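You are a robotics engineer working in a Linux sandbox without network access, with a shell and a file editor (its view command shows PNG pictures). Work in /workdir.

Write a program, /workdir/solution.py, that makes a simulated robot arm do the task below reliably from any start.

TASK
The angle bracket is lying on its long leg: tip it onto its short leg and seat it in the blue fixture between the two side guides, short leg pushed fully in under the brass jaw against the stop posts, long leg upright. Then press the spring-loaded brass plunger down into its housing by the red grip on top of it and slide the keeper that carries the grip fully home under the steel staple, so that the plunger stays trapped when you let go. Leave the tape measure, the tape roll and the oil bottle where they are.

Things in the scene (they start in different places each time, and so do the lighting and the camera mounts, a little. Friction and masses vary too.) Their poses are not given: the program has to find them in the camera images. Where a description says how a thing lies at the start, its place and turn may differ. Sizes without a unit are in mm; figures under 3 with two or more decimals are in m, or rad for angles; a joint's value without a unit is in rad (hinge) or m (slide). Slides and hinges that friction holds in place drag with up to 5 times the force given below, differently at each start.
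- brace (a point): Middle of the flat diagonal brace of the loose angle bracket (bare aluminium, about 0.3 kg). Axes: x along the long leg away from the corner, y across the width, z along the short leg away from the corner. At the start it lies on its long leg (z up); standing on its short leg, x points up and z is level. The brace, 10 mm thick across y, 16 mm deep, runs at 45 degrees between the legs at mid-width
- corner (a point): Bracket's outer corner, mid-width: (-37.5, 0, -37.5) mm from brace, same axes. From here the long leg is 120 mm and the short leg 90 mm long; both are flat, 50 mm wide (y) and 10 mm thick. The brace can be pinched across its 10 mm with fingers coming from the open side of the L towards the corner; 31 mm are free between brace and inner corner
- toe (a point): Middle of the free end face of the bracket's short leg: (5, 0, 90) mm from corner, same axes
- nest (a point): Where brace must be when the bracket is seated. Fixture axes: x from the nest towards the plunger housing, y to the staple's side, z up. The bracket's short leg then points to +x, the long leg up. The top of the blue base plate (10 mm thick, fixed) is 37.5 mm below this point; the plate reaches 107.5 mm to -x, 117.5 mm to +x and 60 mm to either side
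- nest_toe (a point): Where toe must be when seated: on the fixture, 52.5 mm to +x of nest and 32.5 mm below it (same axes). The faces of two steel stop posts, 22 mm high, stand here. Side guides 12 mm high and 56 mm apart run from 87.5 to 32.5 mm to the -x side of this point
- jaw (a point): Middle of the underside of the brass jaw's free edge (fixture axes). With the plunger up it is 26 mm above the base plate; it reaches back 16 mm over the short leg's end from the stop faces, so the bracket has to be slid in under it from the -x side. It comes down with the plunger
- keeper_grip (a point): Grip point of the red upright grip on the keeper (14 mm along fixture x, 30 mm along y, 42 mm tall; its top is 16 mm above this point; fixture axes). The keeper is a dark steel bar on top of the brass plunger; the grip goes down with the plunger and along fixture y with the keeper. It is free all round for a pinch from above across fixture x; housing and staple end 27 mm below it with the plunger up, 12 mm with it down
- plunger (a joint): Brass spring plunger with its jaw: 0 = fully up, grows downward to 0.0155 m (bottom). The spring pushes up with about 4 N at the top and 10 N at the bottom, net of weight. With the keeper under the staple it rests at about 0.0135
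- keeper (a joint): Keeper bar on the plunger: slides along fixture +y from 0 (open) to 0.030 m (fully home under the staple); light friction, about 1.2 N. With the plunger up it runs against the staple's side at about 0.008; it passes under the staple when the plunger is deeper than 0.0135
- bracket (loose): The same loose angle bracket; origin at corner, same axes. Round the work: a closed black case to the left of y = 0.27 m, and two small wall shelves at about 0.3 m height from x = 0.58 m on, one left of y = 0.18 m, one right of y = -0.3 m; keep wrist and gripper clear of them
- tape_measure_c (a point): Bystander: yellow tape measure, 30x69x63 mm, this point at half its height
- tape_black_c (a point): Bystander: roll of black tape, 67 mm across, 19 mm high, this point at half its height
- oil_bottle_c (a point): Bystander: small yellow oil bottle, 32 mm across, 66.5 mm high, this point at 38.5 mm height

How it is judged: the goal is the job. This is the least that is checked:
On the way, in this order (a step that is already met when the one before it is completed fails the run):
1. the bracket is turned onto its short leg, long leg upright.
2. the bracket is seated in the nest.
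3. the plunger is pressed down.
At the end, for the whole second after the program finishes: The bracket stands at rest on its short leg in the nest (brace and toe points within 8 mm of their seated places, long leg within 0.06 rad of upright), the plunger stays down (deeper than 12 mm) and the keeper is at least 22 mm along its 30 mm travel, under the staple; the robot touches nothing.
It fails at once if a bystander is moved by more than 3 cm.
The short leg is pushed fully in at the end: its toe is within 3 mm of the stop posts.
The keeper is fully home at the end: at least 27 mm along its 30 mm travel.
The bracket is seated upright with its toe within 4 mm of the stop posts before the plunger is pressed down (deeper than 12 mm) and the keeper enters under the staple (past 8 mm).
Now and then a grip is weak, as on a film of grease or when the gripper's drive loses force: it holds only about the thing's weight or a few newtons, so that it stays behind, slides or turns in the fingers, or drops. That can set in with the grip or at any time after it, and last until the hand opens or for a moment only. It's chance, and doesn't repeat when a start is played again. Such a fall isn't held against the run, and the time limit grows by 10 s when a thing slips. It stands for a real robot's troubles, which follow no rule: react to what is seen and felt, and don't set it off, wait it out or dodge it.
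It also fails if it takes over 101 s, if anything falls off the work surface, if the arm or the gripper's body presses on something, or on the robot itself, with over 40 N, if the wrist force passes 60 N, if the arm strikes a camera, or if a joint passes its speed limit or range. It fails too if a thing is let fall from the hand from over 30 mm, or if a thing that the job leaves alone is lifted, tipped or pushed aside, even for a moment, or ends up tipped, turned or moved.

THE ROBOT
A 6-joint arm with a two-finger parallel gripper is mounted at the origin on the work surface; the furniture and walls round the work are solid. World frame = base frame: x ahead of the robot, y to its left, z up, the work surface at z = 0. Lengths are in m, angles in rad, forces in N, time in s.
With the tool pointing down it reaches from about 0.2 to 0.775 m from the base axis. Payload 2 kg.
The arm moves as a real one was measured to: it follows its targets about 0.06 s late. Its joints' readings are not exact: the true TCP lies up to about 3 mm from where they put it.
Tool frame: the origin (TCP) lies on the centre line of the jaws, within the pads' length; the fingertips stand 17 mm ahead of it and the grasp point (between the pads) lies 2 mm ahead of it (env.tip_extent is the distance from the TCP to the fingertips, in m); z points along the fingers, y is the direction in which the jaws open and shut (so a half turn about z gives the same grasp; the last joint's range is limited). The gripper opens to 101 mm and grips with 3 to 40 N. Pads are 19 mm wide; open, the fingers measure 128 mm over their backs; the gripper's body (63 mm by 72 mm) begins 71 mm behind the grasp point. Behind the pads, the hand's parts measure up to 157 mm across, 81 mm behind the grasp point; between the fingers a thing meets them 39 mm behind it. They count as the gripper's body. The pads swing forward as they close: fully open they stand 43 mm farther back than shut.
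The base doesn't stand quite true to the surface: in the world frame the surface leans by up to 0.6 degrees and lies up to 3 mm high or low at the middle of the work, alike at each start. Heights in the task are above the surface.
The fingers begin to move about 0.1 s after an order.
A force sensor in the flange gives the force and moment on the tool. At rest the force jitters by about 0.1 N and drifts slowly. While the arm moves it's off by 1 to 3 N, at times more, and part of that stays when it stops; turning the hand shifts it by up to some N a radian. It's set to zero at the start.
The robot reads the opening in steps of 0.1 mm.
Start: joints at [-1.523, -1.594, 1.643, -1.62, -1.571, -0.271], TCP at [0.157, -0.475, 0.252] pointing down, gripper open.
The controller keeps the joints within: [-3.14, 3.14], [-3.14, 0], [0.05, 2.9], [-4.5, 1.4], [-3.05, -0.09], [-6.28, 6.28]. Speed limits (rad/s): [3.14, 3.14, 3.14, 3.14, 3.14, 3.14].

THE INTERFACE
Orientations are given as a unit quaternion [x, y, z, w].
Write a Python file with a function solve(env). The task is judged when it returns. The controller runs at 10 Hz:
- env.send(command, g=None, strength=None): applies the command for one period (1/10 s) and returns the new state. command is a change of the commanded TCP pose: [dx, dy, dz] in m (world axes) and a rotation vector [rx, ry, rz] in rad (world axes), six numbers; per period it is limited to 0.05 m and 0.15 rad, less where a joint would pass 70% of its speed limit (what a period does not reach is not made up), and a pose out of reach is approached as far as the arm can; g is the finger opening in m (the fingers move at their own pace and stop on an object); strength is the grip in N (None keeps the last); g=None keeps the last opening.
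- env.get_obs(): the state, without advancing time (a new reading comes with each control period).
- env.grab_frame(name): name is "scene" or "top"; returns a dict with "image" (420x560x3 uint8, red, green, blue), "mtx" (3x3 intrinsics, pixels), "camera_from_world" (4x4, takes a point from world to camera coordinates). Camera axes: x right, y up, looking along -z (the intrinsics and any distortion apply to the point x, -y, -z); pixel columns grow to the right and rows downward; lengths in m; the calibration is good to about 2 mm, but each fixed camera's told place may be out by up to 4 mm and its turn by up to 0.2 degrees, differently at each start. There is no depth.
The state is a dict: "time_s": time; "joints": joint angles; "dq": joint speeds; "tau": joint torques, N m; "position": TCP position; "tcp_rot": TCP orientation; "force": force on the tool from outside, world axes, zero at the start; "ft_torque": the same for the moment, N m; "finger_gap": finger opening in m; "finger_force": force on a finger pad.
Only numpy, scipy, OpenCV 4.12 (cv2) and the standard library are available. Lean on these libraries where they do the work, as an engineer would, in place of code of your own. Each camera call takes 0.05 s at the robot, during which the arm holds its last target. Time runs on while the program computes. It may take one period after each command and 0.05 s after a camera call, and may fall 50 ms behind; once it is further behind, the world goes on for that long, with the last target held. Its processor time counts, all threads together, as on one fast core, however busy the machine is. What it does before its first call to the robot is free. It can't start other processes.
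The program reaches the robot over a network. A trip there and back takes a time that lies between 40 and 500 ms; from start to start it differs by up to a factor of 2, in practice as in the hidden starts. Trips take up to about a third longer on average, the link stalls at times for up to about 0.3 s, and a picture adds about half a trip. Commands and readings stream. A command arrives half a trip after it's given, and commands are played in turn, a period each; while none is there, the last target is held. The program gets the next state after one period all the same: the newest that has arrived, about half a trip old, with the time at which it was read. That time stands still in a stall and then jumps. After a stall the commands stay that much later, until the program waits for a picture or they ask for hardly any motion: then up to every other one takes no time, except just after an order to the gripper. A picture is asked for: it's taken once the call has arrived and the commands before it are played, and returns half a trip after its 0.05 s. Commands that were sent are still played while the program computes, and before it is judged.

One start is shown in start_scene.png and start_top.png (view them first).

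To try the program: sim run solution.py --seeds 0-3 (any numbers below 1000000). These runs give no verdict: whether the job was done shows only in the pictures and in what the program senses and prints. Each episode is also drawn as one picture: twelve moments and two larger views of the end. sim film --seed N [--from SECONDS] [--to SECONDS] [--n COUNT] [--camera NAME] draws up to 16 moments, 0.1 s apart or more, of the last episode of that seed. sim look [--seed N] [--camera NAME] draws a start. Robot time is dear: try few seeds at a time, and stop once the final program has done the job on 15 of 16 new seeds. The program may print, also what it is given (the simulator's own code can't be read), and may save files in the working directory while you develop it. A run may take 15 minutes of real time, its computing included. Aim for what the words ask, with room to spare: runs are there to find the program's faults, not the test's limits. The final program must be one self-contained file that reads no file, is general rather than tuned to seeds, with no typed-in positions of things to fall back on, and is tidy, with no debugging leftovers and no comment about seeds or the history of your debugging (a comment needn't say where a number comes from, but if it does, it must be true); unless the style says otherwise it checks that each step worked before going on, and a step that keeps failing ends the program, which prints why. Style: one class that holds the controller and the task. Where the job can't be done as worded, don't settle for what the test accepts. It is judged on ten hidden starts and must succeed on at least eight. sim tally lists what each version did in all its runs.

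View /workdir/start_scene.png

View /workdir/start_top.png

```bash
cd /workdir; ls -la; sim --help; nproc; python3 -c "import scipy,numpy,sys;print(scipy.__version__,numpy.__version__,sys.version)"; pip list 2>/dev/null
```

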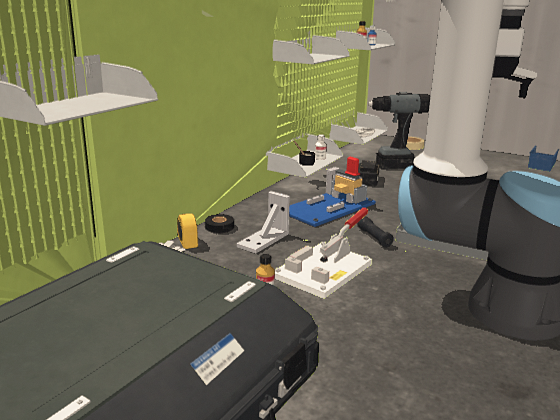

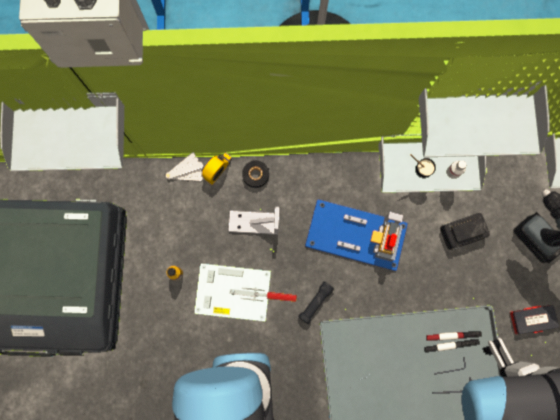

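```text
total 652
drwxr-xr-x  3 agent agent   4096 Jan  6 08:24 .
drwxr-xr-x 23 root  root    4096 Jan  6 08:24 ..
drwxr-xr-x  2 agent agent   4096 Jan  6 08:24 pics
-rw-r--r--  1 agent agent 343459 Jan  1  1970 start_scene.png
-rw-r--r--  1 agent agent 308076 Jan  1  1970 start_top.png
usage: sim [-h] {run,look,film,tally} ...

positional arguments:
  {run,look,film,tally}

options:
  -h, --help            show this help message and exit
4
1.16.1 2.3.5 3.13.15 (main, Aug  5 2026, 12:25:43) [GCC 15.3.0]
```

```bash
cd /workdir; for c in run look film tally; do sim $c --help; done; ls pics
cat > grab.py <<'E'
import numpy as np, pickle, time
def solve(env):
    o=env.get_obs(); print(o, env.tip_extent, [a for a in dir(env) if not a.startswith('_')])
    d={n:env.grab_frame(n) for n in ('scene','top')}
    d['top2']=env.grab_frame('top')
    for n in d: print(n,d[n].keys(),d[n]['mtx'],d[n]['camera_from_world'],np.linalg.inv(d[n]['camera_from_world'])[:3,3])
    print(env.get_obs()['time_s'])
    import os
    k=len([f for f in os.listdir('/workdir/data')])
    pickle.dump(d,open('/workdir/data/s%d_%d.pk'%(k,os.getpid()),'wb'))
E
mkdir -p data; sim run grab.py --seeds 0; ls data pics
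```

```text
usage: sim run [-h] [--seeds SEEDS] [--film] program

positional arguments:
  program

options:
  -h, --help     show this help message and exit
  --seeds SEEDS
  --film
usage: sim look [-h] [--seed SEED] [--camera CAMERA]

options:
  -h, --help       show this help message and exit
  --seed SEED
  --camera CAMERA
usage: sim film [-h] [--seed SEED] [--from START] [--to STOP] [--n N]
                [--camera CAMERA]

options:
  -h, --help       show this help message and exit
  --seed SEED
  --from START
  --to STOP
  --n N
  --camera CAMERA
usage: sim tally [-h] [program]

positional arguments:
  program

options:
  -h, --help  show this help message and exit
seed 0: ran (2.27 s)
  peaks (forces smoothed over 0.04 s; joint_speed as a share of its limit): {'wrist_N': 0.03, 'joint_speed': 0.0}
  printed:
    {'time_s': 0.0, 'joints': array([-1.523304, -1.5939  ,  1.643412, -1.6203  , -1.5708  , -0.271308]), 'dq': array([ 8.64597376e-05, -2.94262651e-04, -6.45391307e-04, -1.02812983e-03,
           -8.76163105e-04,  4.22217367e-05]), 'tau': array([-6.25987997e-02, -2.13538570e+01, -2.25185945e+01, -2.41664132e+00,
           -1.50887801e-02,  5.07093705e-03]), 'position': array([ 0.15671614, -0.47479413,  0.25198797]), 'tcp_rot': array([ 8.10378789e-01, -5.85906323e-01, -4.03236528e-06, -2.10879528e-06]), 'force': array([0., 0., 0.]), 'ft_torque': array([-4.71763650e-05, -6.63786528e-04,  4.01531374e-04]), 'finger_force': 0.0, 'finger_gap': 0.10076} 0.017 ['Unreachable', 'get_obs', 'grab_frame', 'send', 'tip_extent']
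    scene dict_keys(['image', 'mtx', 'camera_from_world']) [[547.09310676   0.         276.63142671]
     [  0.         547.09310676 200.2580403 ]
     [  0.           0.           1.        ]] [[-0.87471601 -0.48390695 -0.02656993  0.38449599]
     [ 0.14063433 -0.30591366  0.941615   -0.1694811 ]
     [-0.46378215  0.81990908  0.33564151 -0.88640853]
     [ 0.          0.          0.          1.        ]] [-0.05094079  0.8609881   0.46731748]
    top dict_keys(['image', 'mtx', 'camera_from_world']) [[581.82921707   0.         265.51557356]
     [  0.         581.82921707 212.38151203]
     [  0.           0.           1.        ]] [[ 0.00403969 -0.99999092 -0.00135678 -0.04794879]
     [ 0.98756925  0.0037763   0.15713917 -0.51834498]
     [-0.15713262 -0.0019747   0.98757554 -1.32143485]
     [ 0.          0.          0.          1.        ]] [ 0.30445473 -0.04860037  1.38640398]
    top2 dict_keys(['image', 'mtx', 'camera_from_world']) [[581.82921707   0.         265.51557356]
     [  0.         581.82921707 212.38151203]
     [  0.           0.           1.        ]] [[ 0.00403969 -0.99999092 -0.00135678 -0.04794879]
     [ 0.98756925  0.0037763   0.15713917 -0.51834498]
     [-0.15713262 -0.0019747   0.98757554 -1.32143485]
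     [ 0.          0.          0.          1.        ]] [ 0.30445473 -0.04860037  1.38640398]
    0.85
1 run
data:
s0_870.pk

pics:
```

```bash
cd /workdir; rm data/*; cat > grab.py <<'E'
import numpy as np, pickle, os
def solve(env):
    d={n:[env.grab_frame(n) for _ in range(2)] for n in ('scene','top')}
    k=len(os.listdir('/workdir/data'))
    print(k, env.get_obs()['time_s'])
    pickle.dump(d,open('/workdir/data/s%d.pk'%k,'wb'))
E
for s in 0 1 2 3 4 5 6 7 8 9 10 11; do sim run grab.py --seeds $s | tail -2 | head -1; done; ls . data pics; sim look --seed 0; sim look --seed 0 --camera foo
cat > v.py <<'E'
import pickle,cv2,numpy as np
D=[pickle.load(open(f'data/s{i}.pk','rb')) for i in range(12)]
for n,(x0,y0,x1,y1) in dict(top=(130,120,460,350),scene=(130,110,460,340)).items():
    T=[cv2.resize(d[n][0]['image'][y0:y1,x0:x1,::-1],None,fx=1.5,fy=1.5,interpolation=cv2.INTER_CUBIC) for d in D]
    cv2.imwrite(f'm_{n}.png',np.vstack([np.hstack(T[i:i+4]) for i in (0,4,8)]))
for d in D:
    print([ (np.linalg.inv(d[n][0]['camera_from_world'])[:3,3].round(3), (d[n][0]['image'].astype(float)-d[n][1]['image']).std().round(2)) for n in d])
E
python3 v.py
```

View /workdir/m_top.png

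View /workdir/m_scene.png

```text
    0 1.175
    1 1.6667
    2 1.2417
    3 1.05
    4 1.1167
    5 1.7167
    6 1.4
    7 1.4667
    8 1.1
    9 1.1917
    10 1.275
    11 1.1167
.:
data
grab.py
pics
start_scene.png
start_top.png

data:
s0.pk
s1.pk
s10.pk
s11.pk
s2.pk
s3.pk
s4.pk
s5.pk
s6.pk
s7.pk
s8.pk
s9.pk

pics:
picture: /workdir/pics/look_1.png
[(array([-0.051,  0.861,  0.467]), np.float64(1.19)), (array([ 0.304, -0.049,  1.386]), np.float64(1.33))]
[(array([-0.036,  0.879,  0.472]), np.float64(1.25)), (array([ 0.307, -0.06 ,  1.383]), np.float64(1.38))]
[(array([-0.055,  0.859,  0.478]), np.float64(1.24)), (array([ 0.291, -0.067,  1.41 ]), np.float64(1.33))]
[(array([-0.046,  0.87 ,  0.482]), np.float64(1.19)), (array([ 0.307, -0.067,  1.405]), np.float64(1.34))]
[(array([-0.039,  0.882,  0.492]), np.float64(1.21)), (array([ 0.308, -0.062,  1.381]), np.float64(1.34))]
[(array([-0.045,  0.887,  0.47 ]), np.float64(1.17)), (array([ 0.282, -0.061,  1.41 ]), np.float64(1.37))]
[(array([-0.034,  0.887,  0.493]), np.float64(1.21)), (array([ 0.291, -0.08 ,  1.41 ]), np.float64(1.38))]
[(array([-0.064,  0.866,  0.466]), np.float64(1.21)), (array([ 0.309, -0.05 ,  1.38 ]), np.float64(1.45))]
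[(array([-0.067,  0.879,  0.489]), np.float64(1.15)), (array([ 0.281, -0.054,  1.4  ]), np.float64(1.34))]
[(array([-0.053,  0.892,  0.469]), np.float64(1.22)), (array([ 0.279, -0.067,  1.406]), np.float64(1.35))]
[(array([-0.064,  0.88 ,  0.467]), np.float64(1.16)), (array([ 0.295, -0.064,  1.413]), np.float64(1.29))]
[(array([-0.063,  0.884,  0.49 ]), np.float64(1.22)), (array([ 0.284, -0.062,  1.381]), np.float64(1.33))]
refused: cameras: scene, top
```

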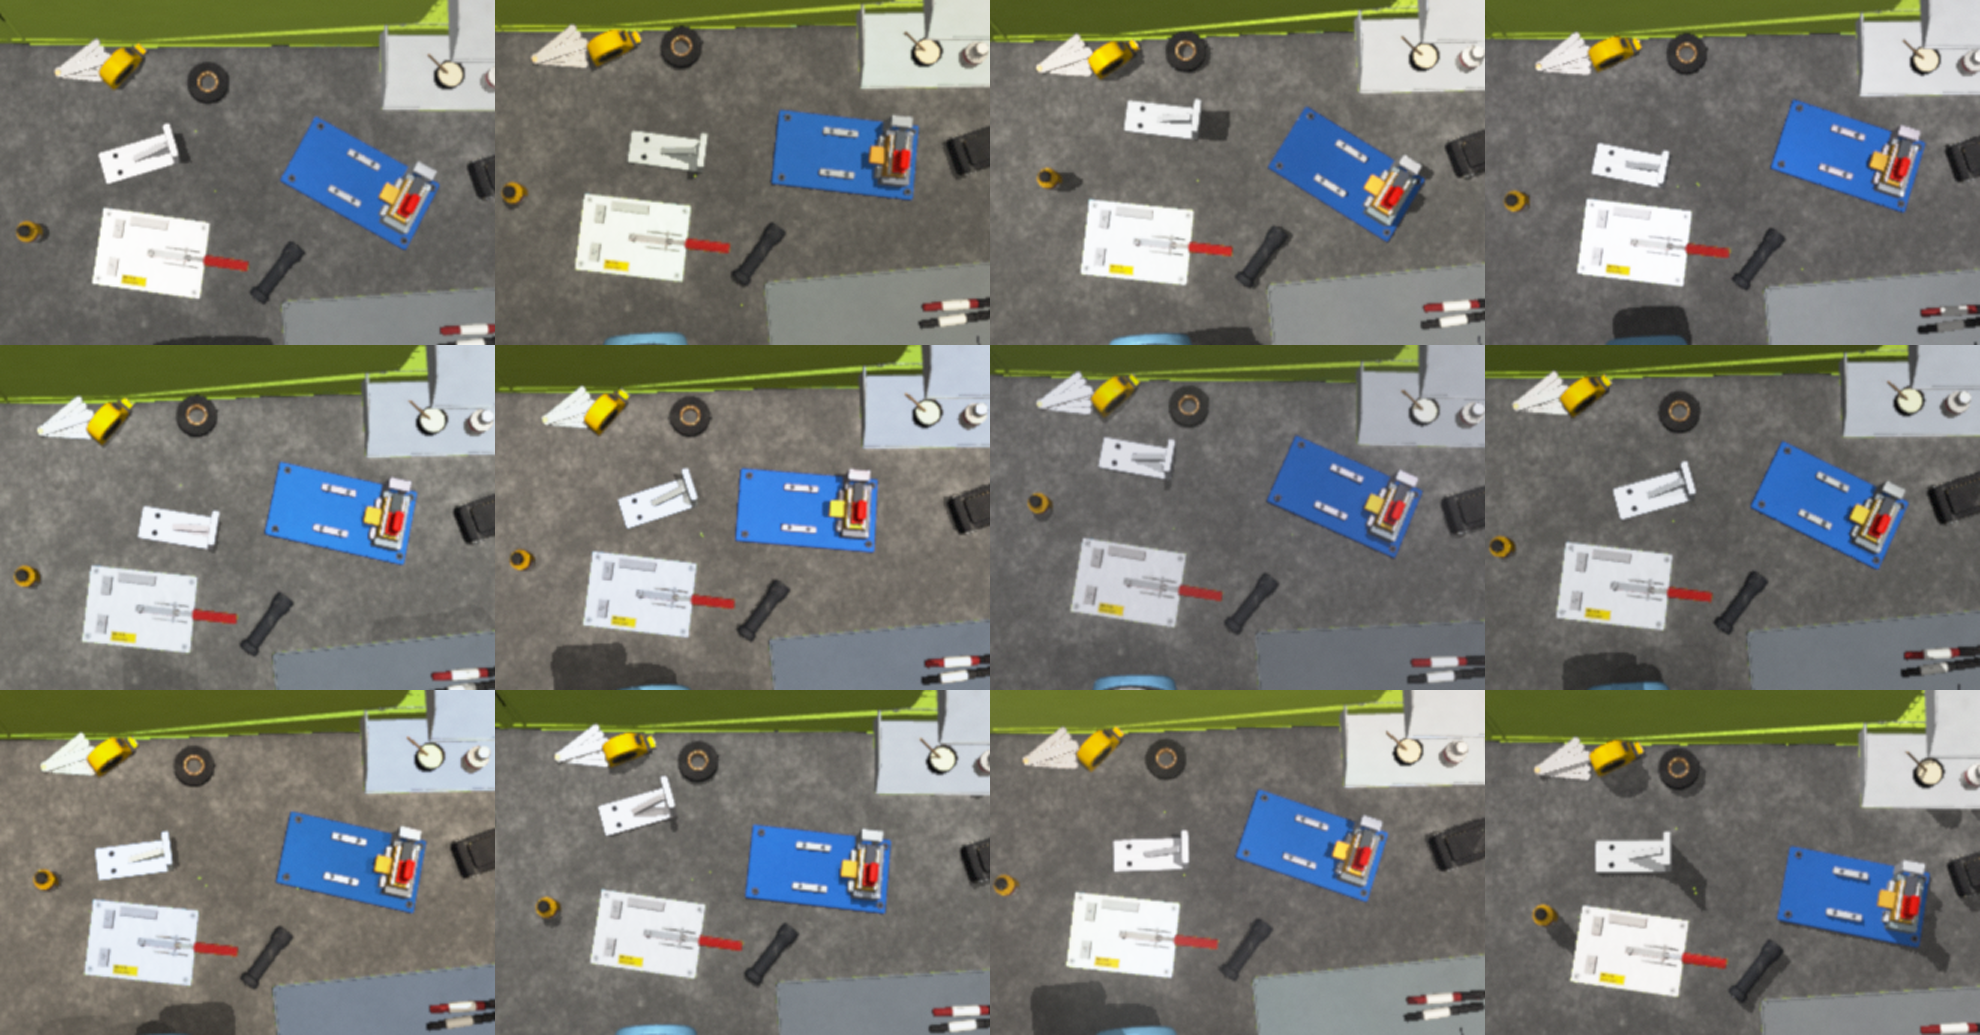

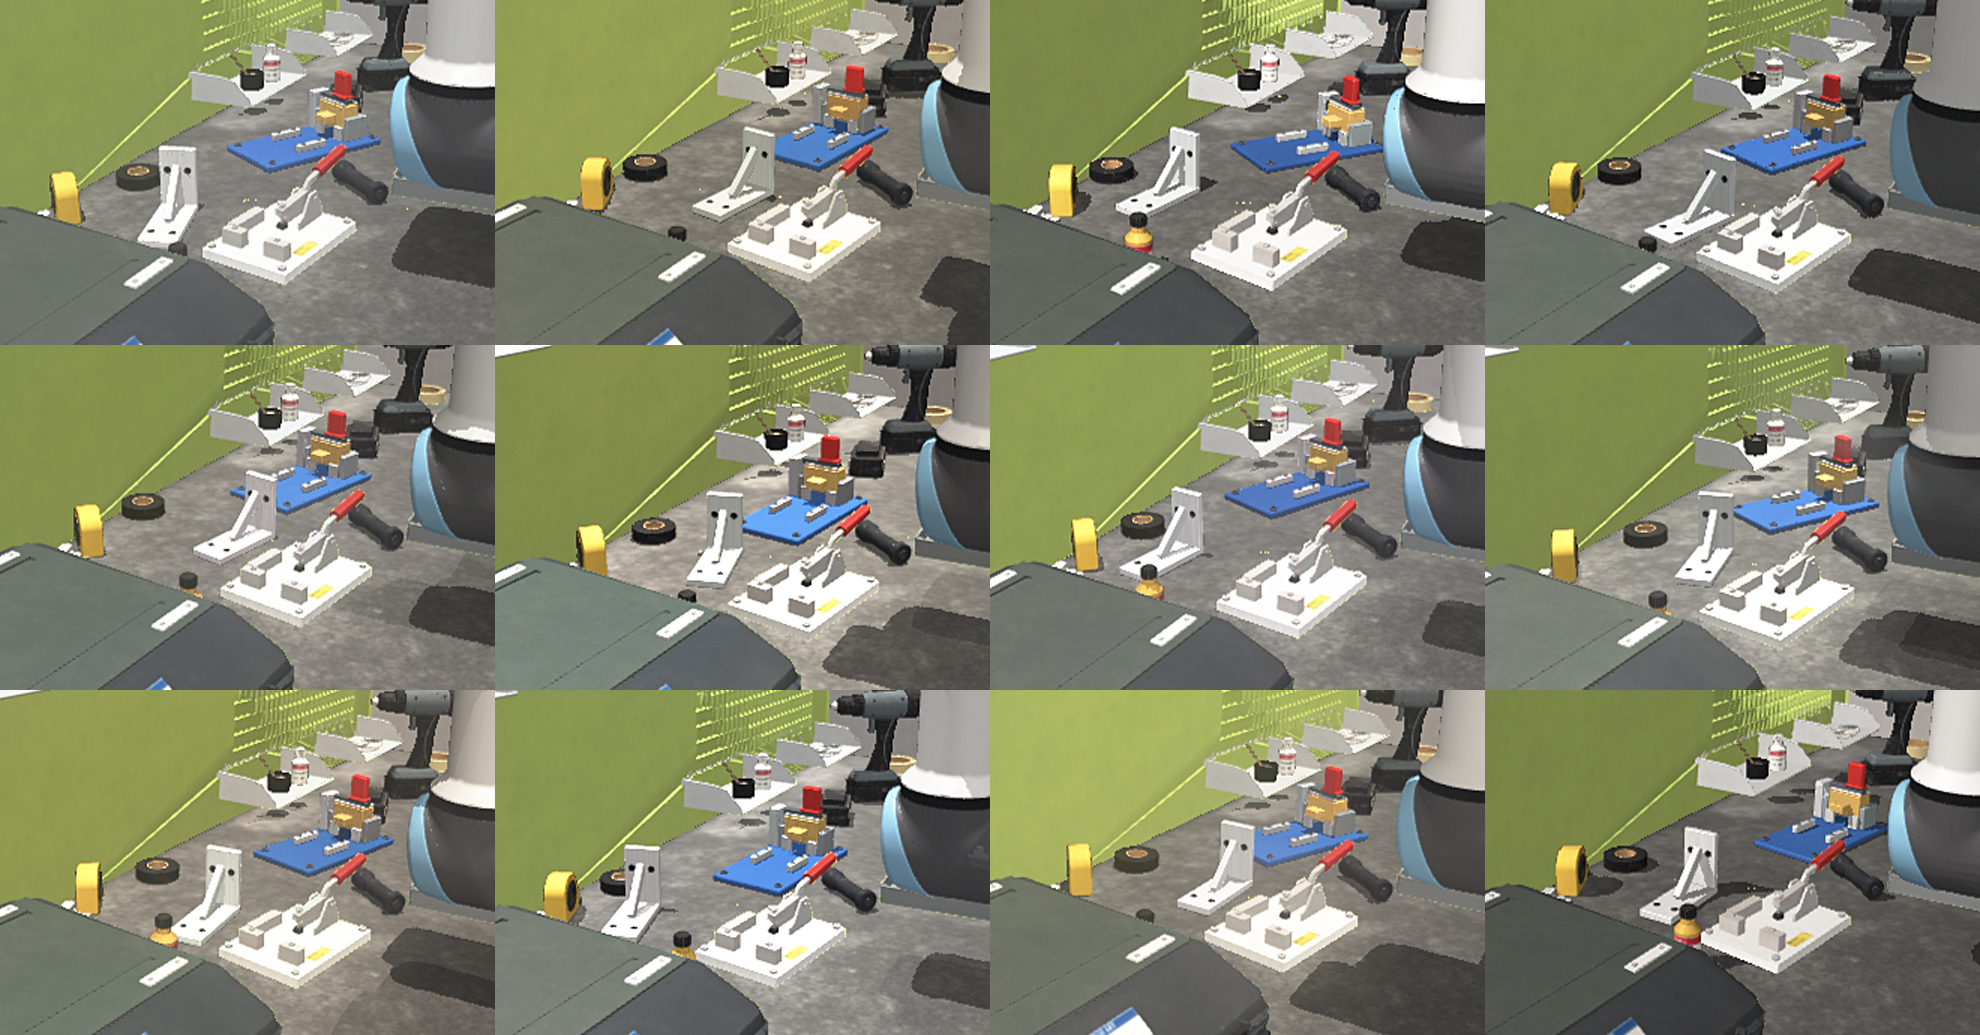

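```bash
cd /workdir; cat > v2.py <<'E'
import pickle,cv2,numpy as np
D=[pickle.load(open(f'data/s{i}.pk','rb')) for i in range(12)]
def im(i,n): return ((D[i][n][0]['image'].astype(float)+D[i][n][1]['image'])/2).astype('u1')[:,:,::-1]
z=lambda a,k:cv2.resize(a,None,fx=k,fy=k,interpolation=cv2.INTER_CUBIC)
a=z(im(1,'top')[170:270,200:430],8); b=z(im(2,'scene')[140:270,190:420],8)
cv2.imwrite('z.png',np.vstack([a,b]))
E
python3 v2.py
```

View /workdir/z.png

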